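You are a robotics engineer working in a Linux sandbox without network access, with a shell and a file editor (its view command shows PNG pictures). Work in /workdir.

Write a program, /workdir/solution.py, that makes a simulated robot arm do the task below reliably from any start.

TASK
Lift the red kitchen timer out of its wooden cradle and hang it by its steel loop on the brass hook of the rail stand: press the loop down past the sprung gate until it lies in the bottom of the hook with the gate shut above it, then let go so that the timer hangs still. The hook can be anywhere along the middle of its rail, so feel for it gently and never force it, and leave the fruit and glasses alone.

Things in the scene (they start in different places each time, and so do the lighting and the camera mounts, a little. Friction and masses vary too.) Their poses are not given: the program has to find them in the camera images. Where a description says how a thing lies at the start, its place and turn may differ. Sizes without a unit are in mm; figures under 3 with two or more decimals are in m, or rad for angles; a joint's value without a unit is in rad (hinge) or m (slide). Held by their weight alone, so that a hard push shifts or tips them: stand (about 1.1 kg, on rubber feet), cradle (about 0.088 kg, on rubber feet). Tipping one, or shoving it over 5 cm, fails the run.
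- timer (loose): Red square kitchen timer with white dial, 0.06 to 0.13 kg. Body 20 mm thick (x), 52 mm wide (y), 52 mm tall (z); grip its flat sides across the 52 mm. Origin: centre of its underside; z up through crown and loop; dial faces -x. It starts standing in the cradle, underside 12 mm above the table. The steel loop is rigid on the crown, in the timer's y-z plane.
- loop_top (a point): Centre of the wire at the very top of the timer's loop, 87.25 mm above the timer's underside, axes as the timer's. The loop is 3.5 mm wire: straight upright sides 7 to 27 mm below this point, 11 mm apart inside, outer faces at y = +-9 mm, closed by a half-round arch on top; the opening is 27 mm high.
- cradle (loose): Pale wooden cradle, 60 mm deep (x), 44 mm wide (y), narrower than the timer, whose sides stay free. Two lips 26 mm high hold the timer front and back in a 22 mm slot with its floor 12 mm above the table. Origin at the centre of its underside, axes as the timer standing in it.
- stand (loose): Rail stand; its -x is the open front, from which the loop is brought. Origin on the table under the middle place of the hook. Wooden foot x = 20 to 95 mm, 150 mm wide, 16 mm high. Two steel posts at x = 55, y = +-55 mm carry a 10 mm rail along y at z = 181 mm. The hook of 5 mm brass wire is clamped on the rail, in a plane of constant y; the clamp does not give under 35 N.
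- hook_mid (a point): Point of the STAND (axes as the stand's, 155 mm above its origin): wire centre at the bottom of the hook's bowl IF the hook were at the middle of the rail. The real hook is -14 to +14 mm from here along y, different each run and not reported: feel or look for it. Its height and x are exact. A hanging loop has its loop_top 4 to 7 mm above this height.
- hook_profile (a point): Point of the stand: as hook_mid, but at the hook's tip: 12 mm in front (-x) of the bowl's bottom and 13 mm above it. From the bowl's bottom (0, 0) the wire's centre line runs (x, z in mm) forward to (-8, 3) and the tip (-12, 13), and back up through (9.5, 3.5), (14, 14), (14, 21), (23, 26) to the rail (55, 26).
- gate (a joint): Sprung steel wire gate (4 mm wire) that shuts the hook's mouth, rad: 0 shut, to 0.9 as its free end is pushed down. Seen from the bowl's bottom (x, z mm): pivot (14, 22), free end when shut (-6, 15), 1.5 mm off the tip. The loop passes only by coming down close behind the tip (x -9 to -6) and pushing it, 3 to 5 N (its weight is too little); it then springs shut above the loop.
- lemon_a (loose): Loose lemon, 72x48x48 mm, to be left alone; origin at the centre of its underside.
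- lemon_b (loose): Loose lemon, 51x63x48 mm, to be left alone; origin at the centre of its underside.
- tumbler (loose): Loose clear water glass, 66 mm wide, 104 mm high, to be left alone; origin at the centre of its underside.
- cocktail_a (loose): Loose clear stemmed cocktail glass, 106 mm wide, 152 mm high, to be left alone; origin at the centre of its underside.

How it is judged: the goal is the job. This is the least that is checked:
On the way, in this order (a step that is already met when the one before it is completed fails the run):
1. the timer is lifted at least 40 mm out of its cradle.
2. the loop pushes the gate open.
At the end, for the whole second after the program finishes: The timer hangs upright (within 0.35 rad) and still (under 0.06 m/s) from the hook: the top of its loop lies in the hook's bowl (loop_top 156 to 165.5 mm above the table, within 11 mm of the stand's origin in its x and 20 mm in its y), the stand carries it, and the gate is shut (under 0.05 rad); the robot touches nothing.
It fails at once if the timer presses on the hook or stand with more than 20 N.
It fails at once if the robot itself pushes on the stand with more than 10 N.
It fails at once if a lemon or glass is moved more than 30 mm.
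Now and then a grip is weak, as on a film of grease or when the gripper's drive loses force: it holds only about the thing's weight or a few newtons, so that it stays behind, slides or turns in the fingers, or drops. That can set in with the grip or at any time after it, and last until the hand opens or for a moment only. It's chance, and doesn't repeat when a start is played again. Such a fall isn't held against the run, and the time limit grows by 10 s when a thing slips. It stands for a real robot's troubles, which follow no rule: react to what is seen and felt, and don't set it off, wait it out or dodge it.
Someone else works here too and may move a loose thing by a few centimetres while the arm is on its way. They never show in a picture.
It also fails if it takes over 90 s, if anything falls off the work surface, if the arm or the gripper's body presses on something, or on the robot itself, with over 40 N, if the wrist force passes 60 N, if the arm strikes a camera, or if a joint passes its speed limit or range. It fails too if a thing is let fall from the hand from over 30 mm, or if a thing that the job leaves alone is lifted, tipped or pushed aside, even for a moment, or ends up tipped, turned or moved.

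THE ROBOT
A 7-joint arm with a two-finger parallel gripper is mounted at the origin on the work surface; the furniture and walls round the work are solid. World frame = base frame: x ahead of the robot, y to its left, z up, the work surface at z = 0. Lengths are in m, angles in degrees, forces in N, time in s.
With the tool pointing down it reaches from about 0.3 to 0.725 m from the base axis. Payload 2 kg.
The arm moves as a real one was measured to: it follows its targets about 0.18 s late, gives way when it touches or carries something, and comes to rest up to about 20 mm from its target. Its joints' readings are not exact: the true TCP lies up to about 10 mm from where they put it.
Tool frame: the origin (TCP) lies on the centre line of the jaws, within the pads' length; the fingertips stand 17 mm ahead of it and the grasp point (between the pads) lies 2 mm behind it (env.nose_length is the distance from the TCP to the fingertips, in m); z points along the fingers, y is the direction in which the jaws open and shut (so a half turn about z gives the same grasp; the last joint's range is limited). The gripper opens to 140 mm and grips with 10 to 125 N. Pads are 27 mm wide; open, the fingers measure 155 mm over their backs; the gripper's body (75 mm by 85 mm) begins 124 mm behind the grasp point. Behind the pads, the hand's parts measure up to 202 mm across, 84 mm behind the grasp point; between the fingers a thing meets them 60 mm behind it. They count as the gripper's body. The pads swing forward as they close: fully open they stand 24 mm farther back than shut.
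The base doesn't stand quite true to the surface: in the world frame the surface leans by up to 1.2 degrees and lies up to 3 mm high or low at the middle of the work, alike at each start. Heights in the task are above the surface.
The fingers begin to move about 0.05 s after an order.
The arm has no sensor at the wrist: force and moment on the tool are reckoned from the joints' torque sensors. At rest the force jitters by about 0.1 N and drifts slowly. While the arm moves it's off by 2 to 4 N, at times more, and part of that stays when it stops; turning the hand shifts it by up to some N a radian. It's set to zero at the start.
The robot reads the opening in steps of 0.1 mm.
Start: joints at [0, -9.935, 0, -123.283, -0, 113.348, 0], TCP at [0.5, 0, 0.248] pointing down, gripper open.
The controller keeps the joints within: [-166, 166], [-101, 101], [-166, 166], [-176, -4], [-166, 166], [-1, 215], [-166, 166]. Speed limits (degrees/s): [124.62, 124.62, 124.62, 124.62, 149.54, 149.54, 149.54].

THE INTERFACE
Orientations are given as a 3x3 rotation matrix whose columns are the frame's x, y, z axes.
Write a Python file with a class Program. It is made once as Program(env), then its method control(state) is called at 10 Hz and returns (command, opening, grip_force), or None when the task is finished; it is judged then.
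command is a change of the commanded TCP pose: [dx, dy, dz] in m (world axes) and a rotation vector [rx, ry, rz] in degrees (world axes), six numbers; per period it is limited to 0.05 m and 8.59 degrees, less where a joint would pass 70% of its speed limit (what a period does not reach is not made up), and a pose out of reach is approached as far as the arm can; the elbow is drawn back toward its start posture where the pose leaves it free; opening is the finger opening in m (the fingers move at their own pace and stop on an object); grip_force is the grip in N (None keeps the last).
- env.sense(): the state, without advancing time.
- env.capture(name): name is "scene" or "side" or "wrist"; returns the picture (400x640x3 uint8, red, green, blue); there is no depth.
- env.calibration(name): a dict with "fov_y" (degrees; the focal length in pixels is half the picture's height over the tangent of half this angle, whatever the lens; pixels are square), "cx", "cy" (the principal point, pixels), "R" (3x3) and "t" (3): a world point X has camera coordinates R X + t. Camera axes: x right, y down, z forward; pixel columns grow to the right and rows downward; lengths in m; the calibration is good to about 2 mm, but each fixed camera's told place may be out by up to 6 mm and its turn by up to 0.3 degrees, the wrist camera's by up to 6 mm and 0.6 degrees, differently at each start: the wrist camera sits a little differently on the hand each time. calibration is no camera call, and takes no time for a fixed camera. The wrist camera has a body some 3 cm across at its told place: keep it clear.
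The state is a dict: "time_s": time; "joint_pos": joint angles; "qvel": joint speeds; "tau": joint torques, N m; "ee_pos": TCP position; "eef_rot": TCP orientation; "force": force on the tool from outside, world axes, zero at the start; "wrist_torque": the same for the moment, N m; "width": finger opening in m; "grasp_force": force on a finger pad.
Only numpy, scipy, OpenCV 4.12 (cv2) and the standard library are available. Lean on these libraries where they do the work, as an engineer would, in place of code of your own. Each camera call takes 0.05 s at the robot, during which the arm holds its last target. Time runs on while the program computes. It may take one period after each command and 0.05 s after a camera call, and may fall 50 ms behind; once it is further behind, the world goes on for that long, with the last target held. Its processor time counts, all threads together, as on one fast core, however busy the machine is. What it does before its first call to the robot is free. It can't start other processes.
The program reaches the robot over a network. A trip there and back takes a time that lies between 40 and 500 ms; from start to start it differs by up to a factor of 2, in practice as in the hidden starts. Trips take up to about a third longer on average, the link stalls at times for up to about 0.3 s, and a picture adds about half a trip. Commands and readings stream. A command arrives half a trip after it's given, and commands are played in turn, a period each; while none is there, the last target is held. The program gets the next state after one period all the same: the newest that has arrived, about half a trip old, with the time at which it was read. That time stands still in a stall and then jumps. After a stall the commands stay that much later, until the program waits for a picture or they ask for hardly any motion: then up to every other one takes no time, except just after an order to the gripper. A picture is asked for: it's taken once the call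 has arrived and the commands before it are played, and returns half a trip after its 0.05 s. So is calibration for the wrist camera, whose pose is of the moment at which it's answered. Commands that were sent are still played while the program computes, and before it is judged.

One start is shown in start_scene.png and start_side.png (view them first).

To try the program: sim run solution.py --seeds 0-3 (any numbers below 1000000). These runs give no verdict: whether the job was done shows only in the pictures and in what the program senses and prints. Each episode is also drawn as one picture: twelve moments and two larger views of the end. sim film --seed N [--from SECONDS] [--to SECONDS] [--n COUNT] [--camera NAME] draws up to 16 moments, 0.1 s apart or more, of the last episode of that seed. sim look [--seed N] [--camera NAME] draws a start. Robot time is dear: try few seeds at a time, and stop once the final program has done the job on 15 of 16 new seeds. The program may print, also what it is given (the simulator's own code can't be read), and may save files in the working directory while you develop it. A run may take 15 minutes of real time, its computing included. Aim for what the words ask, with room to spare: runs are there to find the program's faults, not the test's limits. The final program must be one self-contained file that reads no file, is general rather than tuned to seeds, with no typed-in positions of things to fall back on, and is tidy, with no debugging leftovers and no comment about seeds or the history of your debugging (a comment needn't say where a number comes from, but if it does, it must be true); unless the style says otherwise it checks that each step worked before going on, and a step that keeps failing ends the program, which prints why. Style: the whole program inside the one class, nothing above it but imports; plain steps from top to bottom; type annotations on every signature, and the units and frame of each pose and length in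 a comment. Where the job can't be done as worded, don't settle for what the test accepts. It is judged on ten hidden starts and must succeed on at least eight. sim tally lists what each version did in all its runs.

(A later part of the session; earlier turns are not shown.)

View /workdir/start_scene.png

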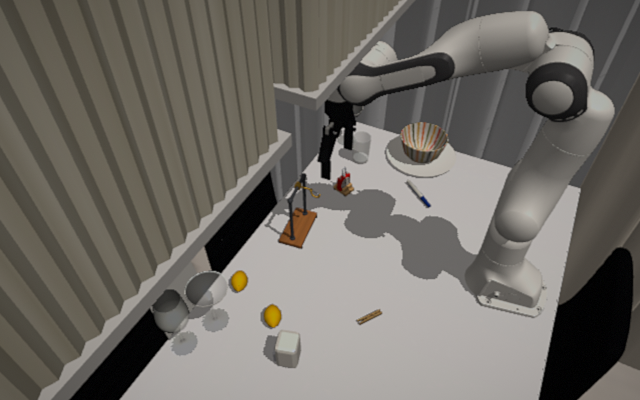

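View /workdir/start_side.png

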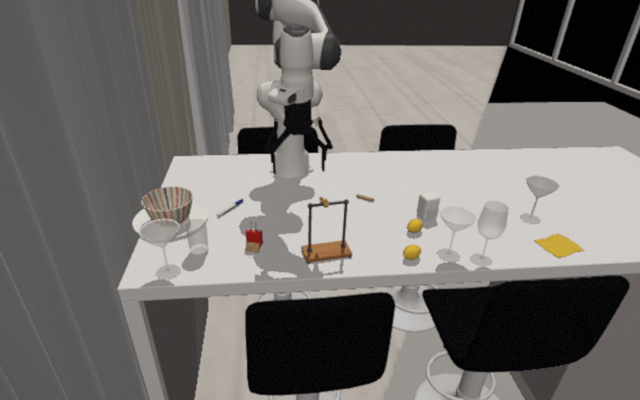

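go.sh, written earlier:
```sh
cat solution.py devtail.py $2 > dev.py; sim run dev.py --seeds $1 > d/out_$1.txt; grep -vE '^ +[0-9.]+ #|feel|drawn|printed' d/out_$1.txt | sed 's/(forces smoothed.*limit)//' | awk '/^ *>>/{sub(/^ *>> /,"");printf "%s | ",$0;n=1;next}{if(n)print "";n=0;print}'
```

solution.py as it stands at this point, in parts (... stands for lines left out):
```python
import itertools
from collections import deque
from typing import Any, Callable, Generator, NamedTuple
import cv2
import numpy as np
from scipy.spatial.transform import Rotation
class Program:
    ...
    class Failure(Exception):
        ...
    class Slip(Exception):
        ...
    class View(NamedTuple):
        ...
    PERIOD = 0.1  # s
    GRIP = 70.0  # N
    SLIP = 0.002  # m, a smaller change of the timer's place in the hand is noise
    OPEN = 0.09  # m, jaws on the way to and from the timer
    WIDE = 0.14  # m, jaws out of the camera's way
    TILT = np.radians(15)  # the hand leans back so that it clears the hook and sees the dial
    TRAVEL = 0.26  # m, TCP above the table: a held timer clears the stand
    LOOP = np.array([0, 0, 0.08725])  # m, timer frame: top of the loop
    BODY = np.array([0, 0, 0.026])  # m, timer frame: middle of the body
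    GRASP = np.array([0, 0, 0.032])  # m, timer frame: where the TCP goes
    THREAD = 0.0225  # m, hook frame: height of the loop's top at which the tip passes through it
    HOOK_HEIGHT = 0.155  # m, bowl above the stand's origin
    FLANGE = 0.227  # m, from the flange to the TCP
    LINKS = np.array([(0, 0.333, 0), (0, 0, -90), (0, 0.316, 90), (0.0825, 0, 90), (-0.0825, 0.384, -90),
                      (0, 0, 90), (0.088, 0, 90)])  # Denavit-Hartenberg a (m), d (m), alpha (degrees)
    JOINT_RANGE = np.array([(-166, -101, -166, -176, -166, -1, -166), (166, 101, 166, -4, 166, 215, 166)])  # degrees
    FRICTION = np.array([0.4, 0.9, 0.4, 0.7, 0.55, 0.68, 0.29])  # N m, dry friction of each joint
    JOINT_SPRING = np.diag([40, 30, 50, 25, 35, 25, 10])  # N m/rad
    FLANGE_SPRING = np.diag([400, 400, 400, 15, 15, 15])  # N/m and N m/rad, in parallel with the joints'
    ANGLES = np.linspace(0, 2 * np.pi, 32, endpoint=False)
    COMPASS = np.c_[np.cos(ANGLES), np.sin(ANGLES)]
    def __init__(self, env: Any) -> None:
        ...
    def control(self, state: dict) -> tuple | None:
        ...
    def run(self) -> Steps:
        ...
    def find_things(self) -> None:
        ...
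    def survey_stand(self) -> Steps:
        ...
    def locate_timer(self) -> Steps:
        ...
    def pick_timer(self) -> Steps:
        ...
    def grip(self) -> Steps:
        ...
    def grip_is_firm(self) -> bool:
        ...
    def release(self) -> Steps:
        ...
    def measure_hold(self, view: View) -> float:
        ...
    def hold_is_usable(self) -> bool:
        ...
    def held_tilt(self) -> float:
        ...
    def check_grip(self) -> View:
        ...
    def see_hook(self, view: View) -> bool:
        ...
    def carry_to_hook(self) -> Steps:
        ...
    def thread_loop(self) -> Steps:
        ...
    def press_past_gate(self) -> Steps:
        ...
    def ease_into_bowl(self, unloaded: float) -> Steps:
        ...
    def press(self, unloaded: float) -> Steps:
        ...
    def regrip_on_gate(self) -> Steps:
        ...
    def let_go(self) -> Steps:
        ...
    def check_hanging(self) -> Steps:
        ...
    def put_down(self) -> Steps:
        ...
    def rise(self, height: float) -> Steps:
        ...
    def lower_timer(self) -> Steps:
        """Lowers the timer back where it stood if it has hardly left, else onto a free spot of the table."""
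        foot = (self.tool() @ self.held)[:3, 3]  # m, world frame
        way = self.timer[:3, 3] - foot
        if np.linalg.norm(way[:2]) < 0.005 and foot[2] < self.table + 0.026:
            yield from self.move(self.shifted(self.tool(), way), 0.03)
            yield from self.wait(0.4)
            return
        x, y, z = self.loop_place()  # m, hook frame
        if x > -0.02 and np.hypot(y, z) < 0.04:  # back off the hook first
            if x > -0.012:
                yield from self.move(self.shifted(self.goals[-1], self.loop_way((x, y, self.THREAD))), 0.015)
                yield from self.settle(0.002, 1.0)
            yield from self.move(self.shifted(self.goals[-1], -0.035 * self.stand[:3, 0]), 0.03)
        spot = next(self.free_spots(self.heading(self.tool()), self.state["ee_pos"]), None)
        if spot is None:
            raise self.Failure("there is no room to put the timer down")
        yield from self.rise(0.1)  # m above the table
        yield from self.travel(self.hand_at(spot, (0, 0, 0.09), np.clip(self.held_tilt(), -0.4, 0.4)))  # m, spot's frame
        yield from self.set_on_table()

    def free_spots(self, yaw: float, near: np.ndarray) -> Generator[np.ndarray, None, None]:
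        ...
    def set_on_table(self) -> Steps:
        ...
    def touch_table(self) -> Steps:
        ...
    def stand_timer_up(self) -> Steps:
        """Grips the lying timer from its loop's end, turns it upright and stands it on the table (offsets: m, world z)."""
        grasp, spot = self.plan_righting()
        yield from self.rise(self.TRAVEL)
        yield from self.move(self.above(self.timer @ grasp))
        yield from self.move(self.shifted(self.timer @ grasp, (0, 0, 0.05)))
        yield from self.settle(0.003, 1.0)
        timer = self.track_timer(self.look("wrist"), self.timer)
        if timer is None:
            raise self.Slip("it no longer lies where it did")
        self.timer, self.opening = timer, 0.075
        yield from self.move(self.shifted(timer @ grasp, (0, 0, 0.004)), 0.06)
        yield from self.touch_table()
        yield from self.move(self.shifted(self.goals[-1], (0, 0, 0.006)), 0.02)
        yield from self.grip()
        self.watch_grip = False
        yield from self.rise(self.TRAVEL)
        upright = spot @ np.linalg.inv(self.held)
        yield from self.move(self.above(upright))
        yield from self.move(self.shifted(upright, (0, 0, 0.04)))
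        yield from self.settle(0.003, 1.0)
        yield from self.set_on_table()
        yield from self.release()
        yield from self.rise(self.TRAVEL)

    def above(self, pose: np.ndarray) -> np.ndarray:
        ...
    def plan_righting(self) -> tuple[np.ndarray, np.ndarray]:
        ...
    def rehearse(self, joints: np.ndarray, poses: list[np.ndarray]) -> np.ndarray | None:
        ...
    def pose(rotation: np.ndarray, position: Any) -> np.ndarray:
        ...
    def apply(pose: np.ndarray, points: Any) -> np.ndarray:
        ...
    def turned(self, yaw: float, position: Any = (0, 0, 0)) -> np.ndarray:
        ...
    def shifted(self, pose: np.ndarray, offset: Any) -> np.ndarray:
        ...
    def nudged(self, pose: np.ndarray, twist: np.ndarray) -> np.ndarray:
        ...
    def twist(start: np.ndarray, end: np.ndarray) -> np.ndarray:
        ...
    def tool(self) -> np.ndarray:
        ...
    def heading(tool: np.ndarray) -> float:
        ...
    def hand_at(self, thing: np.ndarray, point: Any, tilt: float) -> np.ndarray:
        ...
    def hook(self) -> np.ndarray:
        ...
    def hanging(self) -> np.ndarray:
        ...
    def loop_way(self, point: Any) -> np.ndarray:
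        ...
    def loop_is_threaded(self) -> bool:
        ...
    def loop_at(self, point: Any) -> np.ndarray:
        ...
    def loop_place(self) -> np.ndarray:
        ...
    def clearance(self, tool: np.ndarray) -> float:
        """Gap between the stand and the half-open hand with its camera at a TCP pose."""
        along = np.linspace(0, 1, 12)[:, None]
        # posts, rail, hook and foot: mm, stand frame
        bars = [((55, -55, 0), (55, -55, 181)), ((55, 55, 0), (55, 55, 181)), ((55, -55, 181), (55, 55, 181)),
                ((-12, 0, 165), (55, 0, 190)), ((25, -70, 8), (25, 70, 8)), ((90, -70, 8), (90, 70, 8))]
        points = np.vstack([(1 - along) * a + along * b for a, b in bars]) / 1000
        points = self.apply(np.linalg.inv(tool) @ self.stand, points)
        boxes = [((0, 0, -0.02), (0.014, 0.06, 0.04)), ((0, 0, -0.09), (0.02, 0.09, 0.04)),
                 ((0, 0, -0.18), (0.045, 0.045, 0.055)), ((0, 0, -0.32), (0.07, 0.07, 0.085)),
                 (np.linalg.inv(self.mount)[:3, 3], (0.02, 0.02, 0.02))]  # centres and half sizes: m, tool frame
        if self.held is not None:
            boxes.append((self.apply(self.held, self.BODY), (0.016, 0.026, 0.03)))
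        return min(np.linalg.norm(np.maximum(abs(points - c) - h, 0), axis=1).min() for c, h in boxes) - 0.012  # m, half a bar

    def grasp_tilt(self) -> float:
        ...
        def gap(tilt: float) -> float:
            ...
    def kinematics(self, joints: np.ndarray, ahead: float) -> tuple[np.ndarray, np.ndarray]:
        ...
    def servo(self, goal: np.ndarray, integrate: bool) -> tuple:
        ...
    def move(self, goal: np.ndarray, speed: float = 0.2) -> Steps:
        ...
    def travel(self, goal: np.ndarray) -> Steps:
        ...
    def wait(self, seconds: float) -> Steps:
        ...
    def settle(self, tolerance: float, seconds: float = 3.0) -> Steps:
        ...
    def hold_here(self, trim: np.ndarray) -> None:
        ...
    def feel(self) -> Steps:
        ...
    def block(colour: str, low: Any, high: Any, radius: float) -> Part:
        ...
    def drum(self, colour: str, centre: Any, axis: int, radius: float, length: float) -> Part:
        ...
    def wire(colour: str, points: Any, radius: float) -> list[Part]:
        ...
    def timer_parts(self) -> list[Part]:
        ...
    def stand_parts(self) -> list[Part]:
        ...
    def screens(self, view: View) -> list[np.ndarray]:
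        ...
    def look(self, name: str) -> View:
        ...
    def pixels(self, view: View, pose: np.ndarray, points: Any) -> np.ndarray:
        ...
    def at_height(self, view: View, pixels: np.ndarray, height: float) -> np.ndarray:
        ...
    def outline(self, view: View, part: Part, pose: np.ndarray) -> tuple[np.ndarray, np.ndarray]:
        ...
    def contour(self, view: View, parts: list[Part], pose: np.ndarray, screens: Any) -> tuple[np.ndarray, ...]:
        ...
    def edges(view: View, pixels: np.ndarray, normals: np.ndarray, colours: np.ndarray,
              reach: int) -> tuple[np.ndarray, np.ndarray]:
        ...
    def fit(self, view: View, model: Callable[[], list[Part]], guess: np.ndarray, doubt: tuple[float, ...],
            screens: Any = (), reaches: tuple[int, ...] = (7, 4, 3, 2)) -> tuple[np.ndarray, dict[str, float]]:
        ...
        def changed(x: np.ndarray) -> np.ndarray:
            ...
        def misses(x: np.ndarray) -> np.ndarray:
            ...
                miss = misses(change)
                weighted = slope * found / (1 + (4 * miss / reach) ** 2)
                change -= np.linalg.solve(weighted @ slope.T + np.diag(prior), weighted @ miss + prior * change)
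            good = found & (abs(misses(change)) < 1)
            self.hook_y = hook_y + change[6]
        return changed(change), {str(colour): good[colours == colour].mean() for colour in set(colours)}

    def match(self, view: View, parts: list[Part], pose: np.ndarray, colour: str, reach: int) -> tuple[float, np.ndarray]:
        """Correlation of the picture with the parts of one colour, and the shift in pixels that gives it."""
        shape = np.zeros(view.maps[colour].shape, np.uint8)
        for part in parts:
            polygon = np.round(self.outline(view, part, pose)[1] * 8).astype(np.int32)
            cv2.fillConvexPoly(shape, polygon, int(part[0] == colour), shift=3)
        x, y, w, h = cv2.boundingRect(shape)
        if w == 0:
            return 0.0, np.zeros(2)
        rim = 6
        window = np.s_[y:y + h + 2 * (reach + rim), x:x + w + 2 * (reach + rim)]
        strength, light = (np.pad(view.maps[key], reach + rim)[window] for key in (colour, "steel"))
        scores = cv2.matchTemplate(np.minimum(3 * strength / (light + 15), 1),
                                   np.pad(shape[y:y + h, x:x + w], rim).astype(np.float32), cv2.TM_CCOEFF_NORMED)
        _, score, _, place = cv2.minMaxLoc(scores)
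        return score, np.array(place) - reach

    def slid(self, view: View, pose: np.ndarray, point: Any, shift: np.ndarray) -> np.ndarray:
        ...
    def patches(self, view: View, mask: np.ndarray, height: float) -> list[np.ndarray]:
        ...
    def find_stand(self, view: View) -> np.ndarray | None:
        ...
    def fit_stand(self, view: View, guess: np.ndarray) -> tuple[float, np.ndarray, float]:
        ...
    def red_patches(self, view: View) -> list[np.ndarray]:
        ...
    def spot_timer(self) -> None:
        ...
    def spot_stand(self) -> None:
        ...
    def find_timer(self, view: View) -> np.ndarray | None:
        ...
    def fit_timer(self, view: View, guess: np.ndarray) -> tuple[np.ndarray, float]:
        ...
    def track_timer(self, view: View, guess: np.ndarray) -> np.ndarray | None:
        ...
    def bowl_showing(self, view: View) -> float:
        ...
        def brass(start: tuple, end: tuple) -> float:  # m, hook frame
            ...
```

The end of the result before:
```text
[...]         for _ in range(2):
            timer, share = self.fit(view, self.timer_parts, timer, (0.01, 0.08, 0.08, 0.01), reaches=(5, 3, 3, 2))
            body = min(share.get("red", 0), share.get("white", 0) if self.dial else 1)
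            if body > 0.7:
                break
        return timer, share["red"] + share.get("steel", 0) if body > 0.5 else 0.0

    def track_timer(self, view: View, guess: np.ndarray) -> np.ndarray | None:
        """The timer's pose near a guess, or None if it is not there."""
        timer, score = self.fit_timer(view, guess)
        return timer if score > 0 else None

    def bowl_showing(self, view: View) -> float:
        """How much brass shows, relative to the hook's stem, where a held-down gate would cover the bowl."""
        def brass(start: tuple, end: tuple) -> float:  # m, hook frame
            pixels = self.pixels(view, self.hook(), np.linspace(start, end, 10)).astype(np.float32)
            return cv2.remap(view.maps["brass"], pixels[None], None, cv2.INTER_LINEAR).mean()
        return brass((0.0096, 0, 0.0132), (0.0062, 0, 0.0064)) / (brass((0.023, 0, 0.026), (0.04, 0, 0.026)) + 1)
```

```bash
cd /workdir && python3 - <<'E'
s=open('solution.py').read()
def rep(a,b):
    global s
    assert s.count(a)==1,a
    s=s.replace(a,b)
rep("""        return min(np.linalg.norm(np.maximum(abs(points - c) - h, 0), axis=1).min() for c, h in boxes) - 0.012  # m, half a bar
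""","""        gaps = [np.linalg.norm(np.maximum(abs(points - c) - h, 0), axis=1).min() for c, h in boxes]
        return min(gaps) - 0.012  # m, half a bar
""")
rep("""        yield from self.travel(self.hand_at(spot, (0, 0, 0.09), np.clip(self.held_tilt(), -0.4, 0.4)))  # m, spot's frame
""","""        tilt = np.clip(self.held_tilt(), -0.4, 0.4)
        yield from self.travel(self.hand_at(spot, (0, 0, 0.09), tilt))  # m, spot's frame
""")
rep('''"""Grips the lying timer from its loop's end, turns it upright and stands it on the table (offsets: m, world z)."""''','''"""Grips the lying timer from its loop's end and stands it upright on the table (offsets: m, world z)."""''')
rep("""    def match(self, view: View, parts: list[Part], pose: np.ndarray, colour: str, reach: int) -> tuple[float, np.ndarray]:
""","""    def match(self, view: View, parts: list[Part], pose: np.ndarray, colour: str,
              reach: int) -> tuple[float, np.ndarray]:
""")
open('solution.py','w').write(s)
E
awk 'length>120' solution.py; sim run solution.py --seeds 100-103
```

```text
seed 100: ran (34.33 s, 0.51 s of it while the program computed)
  peaks (forces smoothed over 0.04 s; joint_speed as a share of its limit): {'wrist_N': 5.19, 'joint_speed': 0.56}
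  printed:
    The timer hangs on the hook.
seed 101: ran (35.77 s, 0.53 s of it while the program computed)
  peaks (forces smoothed over 0.04 s; joint_speed as a share of its limit): {'wrist_N': 4.37, 'joint_speed': 0.44}
  printed:
    The timer hangs on the hook.
seed 102: ran (2.47 s, 0.42 s of it while the program computed)
  peaks (forces smoothed over 0.04 s; joint_speed as a share of its limit): {'wrist_N': 0.04, 'joint_speed': 0.0}
  printed:
    Stopped: the fixed cameras do not show the stand
seed 103: ran (35.23 s, 0.47 s of it while the program computed)
  peaks (forces smoothed over 0.04 s; joint_speed as a share of its limit): {'wrist_N': 6.08, 'joint_speed': 0.48}; upsets: ['stand was moved 18 mm at 1.6 s']
  printed:
    The timer hangs on the hook.
seed 100 drawn, picture: /workdir/pics/film_42_100.png
seed 101 drawn, picture: /workdir/pics/film_42_101.png
seed 103 drawn, picture: /workdir/pics/film_42_103.png
4 run
```

```bash
cd /workdir && sim look --seed 102 --camera side; sim look --seed 102 --camera scene; cat go.sh devtail.py; cat reg.py
```

```text
picture: /workdir/pics/look_12.png
picture: /workdir/pics/look_13.png
cat solution.py devtail.py $2 > dev.py; sim run dev.py --seeds $1 > d/out_$1.txt; grep -vE '^ +[0-9.]+ #|feel|drawn|printed' d/out_$1.txt | sed 's/(forces smoothed.*limit)//' | awk '/^ *>>/{sub(/^ *>> /,"");printf "%s | ",$0;n=1;next}{if(n)print "";n=0;print}'


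import pickle, os, time
_Base = Program
class Program(_Base):
    def __init__(s, env):
        s.key = '%04d' % (int(env.calibration('side')['t'][0] * 1e7) % 10000)
        s.log = []; s.pics = []; s.fits = []
        class E:
            def __getattr__(e, k): return getattr(env, k)
            def capture(e, n):
                s.im = env.capture(n); return s.im
        super().__init__(E())
        np.set_printoptions(precision=1, suppress=True, linewidth=200, legacy='1.25')
        print('KEY', s.key)
        for n in dir(_Base):
            f = getattr(_Base, n)
            if callable(f) and hasattr(f, '__code__') and f.__code__.co_flags & 0x20 and n not in ('move', 'wait', 'settle', 'travel', 'run', 'release'):
                def w(*a, f=f, n=n, **k):
                    print('>> %.1f' % s.state['time_s'], n); s.phase = n
                    r = yield from f(s, *a, **k)
                    if r is not None: print('<< %.1f' % s.state['time_s'], n, r)
                    return r
                setattr(s, n, w)
        s.phase = ''
    def control(s, st): return s.control0(st)
    def control0(s, st):
        try: c = super().control(st)
        except Exception:
            import traceback; print(traceback.format_exc()); c = None
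        try: lp = s.loop_place()
        except Exception: lp = np.zeros(3)
        s.log.append((st, s.phase, s.command, s.goals[-1], s.trim.copy(), lp))
        if c is None or st['time_s'] > 89 and len(s.log) % 8 == 0: s.dump()
        return c
    def dump(s):
        pickle.dump((s.log, s.pics, s.fits), open('d/run_%s.pk' % s.key, 'wb'))
    def look(s, n):
        v = super().look(n); s.pics.append((n, s.im, tuple(v)[1:], s.state, s.phase, {k: getattr(s, k, None) for k in ('stand', 'timer', 'held', 'hook_y', 'mount', 'table')})); return v
    def fit(s, view, model, guess, doubt, screens=(), **k):
        T, sh = super().fit(view, model, guess, doubt, screens, **k)
        nm = model.__name__[:5]; s.fits.append((len(s.pics) - 1, nm, T, s.hook_y, sh, screens))
        pt = s.LOOP if nm == 'timer' else (0, s.hook_y, .155)
        TT = np.linalg.inv(view.tool) @ T if nm == 'timer' and s.state['width'] < .06 else T
        try: lp = s.loop_place() * 1e3
        except Exception: lp = ''
        if nm != '<lamb': print('  %.1f #%d' % (s.state['time_s'], len(s.pics) - 1), nm, s.apply(TT, pt) * 1e3, Rotation.from_matrix(TT[:3, :3]).as_euler('xyz', True), 'hy %.1f' % (s.hook_y * 1e3), ' '.join('%s%.2f' % (k[:2], v) for k, v in sorted(sh.items())), lp, 'w%.1f g%.0f' % (s.state['width'] * 1e3, s.state['grasp_force']))
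        return T, sh
    def bowl_showing(s, v):
        a = round(float(super().bowl_showing(v)),2); t = s.track_timer(v, s.hanging())
        print('  FINAL gate', a, 'loop', s.apply(np.linalg.inv(s.hook()) @ t, s.LOOP) * 1e3, 'tilt', np.degrees(np.arccos(t[2, 2])).round(1)); return a
from show import *
import glob
from multiprocessing import Pool
def one(f):
    log,pics,fits=pickle.load(open(f,'rb'));out=[];n=0
    for i,pic in enumerate(pics):
        ph=pic[4]
        if not((pic[0]!='wrist' and i<2) or ph in('survey_stand','locate_timer') and pic[3]['time_s']<10 and pic[0]=='wrist' or ph=='survey_stand'):continue
        ref=None
        for gain,haze in ((1,0),(.55,0),(.7,35),(1.4,0)):
            im=np.clip(pic[1]*float(gain)+haze+np.random.default_rng(0).normal(0,1.5,pic[1].shape),0,255).astype(np.uint8)
            P,v=replay((pic[0],im)+pic[2:]);P.table=P.table or 0.;P.hook_y=0;res=[];n+=1
            if ph!='locate_timer':
                T=P.find_stand(v);res.append(None if T is None else P.apply(T,(0,P.hook_y,.155)))
            else:
                T=P.find_timer(v);res.append(None if T is None or not P.dial else P.apply(T,P.LOOP))
            if pic[0]!='wrist':
                r=P.red_patches(v);res.append(r[0] if r else None)
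            if ref is None:ref=res
            for k,(a,b) in enumerate(zip(res,ref)):
                if a is None or (b is not None and np.linalg.norm(a-b)>(.003 if pic[0]=='wrist' else .015)):out.append((f[6:10],i,pic[0],ph,gain,haze,k,None if a is None else (a-b)*1e3))
    return n,out
if __name__=='__main__':
    R=Pool(4).map(one,sorted(glob.glob('d/run_*.pk')));print(sum(r[0] for r in R))
    for r in R:
        for o in r[1]:print(o)
```

View /workdir/pics/look_12.png

View /workdir/pics/look_13.png

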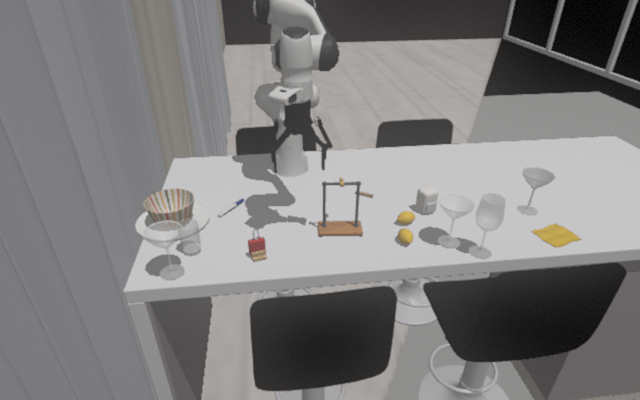

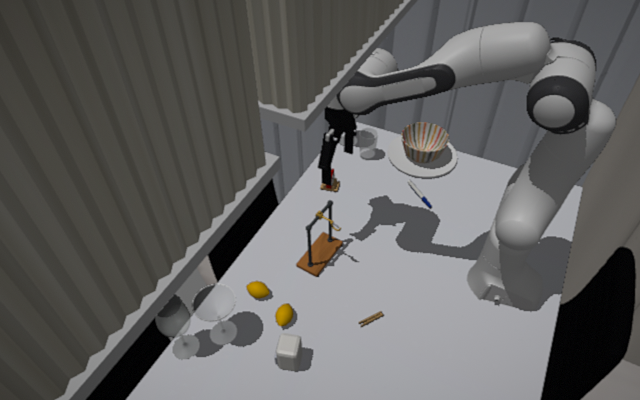

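```bash
cd /workdir && sh go.sh 102; cat d/out_102.txt | head -40; cat show.py
```

```text
seed 102: ran (2.47 s, 0.42 s of it while the program computed)
  peaks : {'wrist_N': 0.04, 'joint_speed': 0.0}
    KEY 3100
    Stopped: the fixed cameras do not show the stand
1 run
seed 102: ran (2.47 s, 0.42 s of it while the program computed)
  peaks (forces smoothed over 0.04 s; joint_speed as a share of its limit): {'wrist_N': 0.04, 'joint_speed': 0.0}
  printed:
    KEY 3100
      0.5 #1 stand [554.1  31.2 146.4] [ -0.1  -0.  -28.7] hy 14.0 br0.00 st0.14 wo0.00  w140.0 g0
      0.5 #1 stand [571.2  18.4 157.7] [  0.    0.  -29.4] hy 14.0 br0.00 st0.12 wo0.00  w140.0 g0
      0.5 #1 stand [586.4  40.4 168.7] [ -0.   -0.  -29.1] hy 14.0 br0.00 st0.17 wo0.00  w140.0 g0
      0.5 #1 stand [603.6  73.8 179. ] [  0.   0. -30.] hy 6.8 br0.00 st0.03 wo0.00  w140.0 g0
      0.8 #2 stand [427.7  89.9 139.8] [ 0.1 -0.4 30.6] hy -5.5 br0.06 st0.34 wo0.32  w140.0 g0
      0.8 #2 stand [278.8 138.6 158.4] [-0.  -0.  35.4] hy 14.0 br0.00 st0.06 wo0.00  w140.0 g0
      0.8 #2 stand [280.3 137.4 166. ] [ 0.  0. 36.] hy 7.8 br0.00 st0.04 wo0.00  w140.0 g0
      0.8 #2 stand [271.8 158.2 179.3] [-0.   0.  35.5] hy 14.0 br0.00 st0.05 wo0.00  w140.0 g0
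      0.8 #2 stand [296.9 306.1 144.3] [-0.  -0.  17.6] hy 14.0 br0.00 st0.04 wo0.00  w140.0 g0
      0.8 #2 stand [320.1 290.  158.6] [-0.   0.  16.9] hy 14.0 br0.00 st0.13 wo0.00  w140.0 g0
      0.8 #2 stand [297.4 296.9 171.9] [-0.  -0.  17.5] hy -14.0 br0.00 st0.04 wo0.00  w140.0 g0
      0.8 #2 stand [309.3 294.9 175.2] [ 0.  -0.  18.1] hy -2.4 br0.00 st0.12 wo0.00  w140.0 g0
      0.8 #2 stand [368.3 337.2 150. ] [  0.2   0.  -35.7] hy -33.0 br0.25 st0.10 wo0.14  w140.0 g0
      0.8 #2 stand [537.5 494.3 157.5] [ -0.2   0.  -41.8] hy 6.5 br0.00 st0.09 wo0.00  w140.0 g0
      0.8 #2 stand [525.5 502.6 170.2] [  0.1  -0.  -43.1] hy -2.4 br0.00 st0.10 wo0.00  w140.0 g0
      0.8 #2 stand [439.6 449.  176.1] [ -0.    0.2 -44.4] hy -20.1 br0.15 st0.01 wo0.13  w140.0 g0
    Stopped: the fixed cameras do not show the stand
1 run
import pickle,sys,cv2,numpy as np
from solution import Program
np.set_printoptions(precision=1,suppress=True,linewidth=200,legacy='1.25')
def load(key): return pickle.load(open(f'd/run_{key}.pk','rb'))
def replay(pic):
    n,im,v,st,ph,at=pic
    class E:
        def sense(e):return st
        def capture(e,n):return im
        def calibration(e,n):return dict(R=v[2][:3,:3],t=v[2][:3,3],cx=v[1][0],cy=v[1][1],fov_y=np.degrees(2*np.arctan(200/v[0])))
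    P=Program(E());P.__dict__.update(at);P.wrist=E().calibration(0);return P,P.look(n)
if __name__=='__main__':
    log,pics,fits=load(sys.argv[1])
    if sys.argv[2]=='log':
        for st,ph,c,g,tr,lp in log[::int(sys.argv[5]) if len(sys.argv)>5 else 1]:
            if float(sys.argv[3])<=st['time_s']<=float(sys.argv[4]): print('%.2f'%st['time_s'],ph[:6],'loop',lp*1e3,'err',(g[:3,3]-st['ee_pos'])*1e3,'lead',(c[:3,3]-st['ee_pos'])*1e3,'F',st['force'],'w%.1f g%.0f'%(st['width']*1e3,st['grasp_force']))
        sys.exit()
    O=[];full=len(sys.argv)>3 and sys.argv[3]=='full'
    for i in (range(len(pics)) if sys.argv[2]=='all' else eval('['+sys.argv[2]+']')):
        P,v=replay(pics[i]);z=1 if full else 2.4;a=np.array([0,0] if full else [200,160]);sz=(640,400) if full else (600,576)
        o=cv2.warpAffine(np.ascontiguousarray(pics[i][1][...,::-1]),np.array([[z,0,-a[0]*z],[0,z,-a[1]*z]],float),sz,flags=cv2.INTER_CUBIC)
        last={f[1]:f for f in fits if f[0]==i and f[1]!='<lamb'}
        for _,nm,T,hy,sh,scr in last.values():
            P.hook_y=hy
            for p in P.contour(v,getattr(P,nm+'_parts')(),T,scr)[1]: cv2.circle(o,tuple(((p-a)*z).round().astype(int)),0 if full else 1,(0,255,0) if nm=='timer' else (255,255,0),-1)
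        if pics[i][0]=='wrist':o=np.ascontiguousarray(o[::-1,::-1])
        cv2.putText(o,f'{i} {pics[i][3]["time_s"]:.1f} {pics[i][4]}',(5,20),0,.6,(0,255,255),2);O.append(o)
    while len(O)%3:O.append(0*O[0])
    cv2.imwrite('d/m.png',np.vstack([np.hstack(O[i:i+3]) for i in range(0,len(O),3)]))
```

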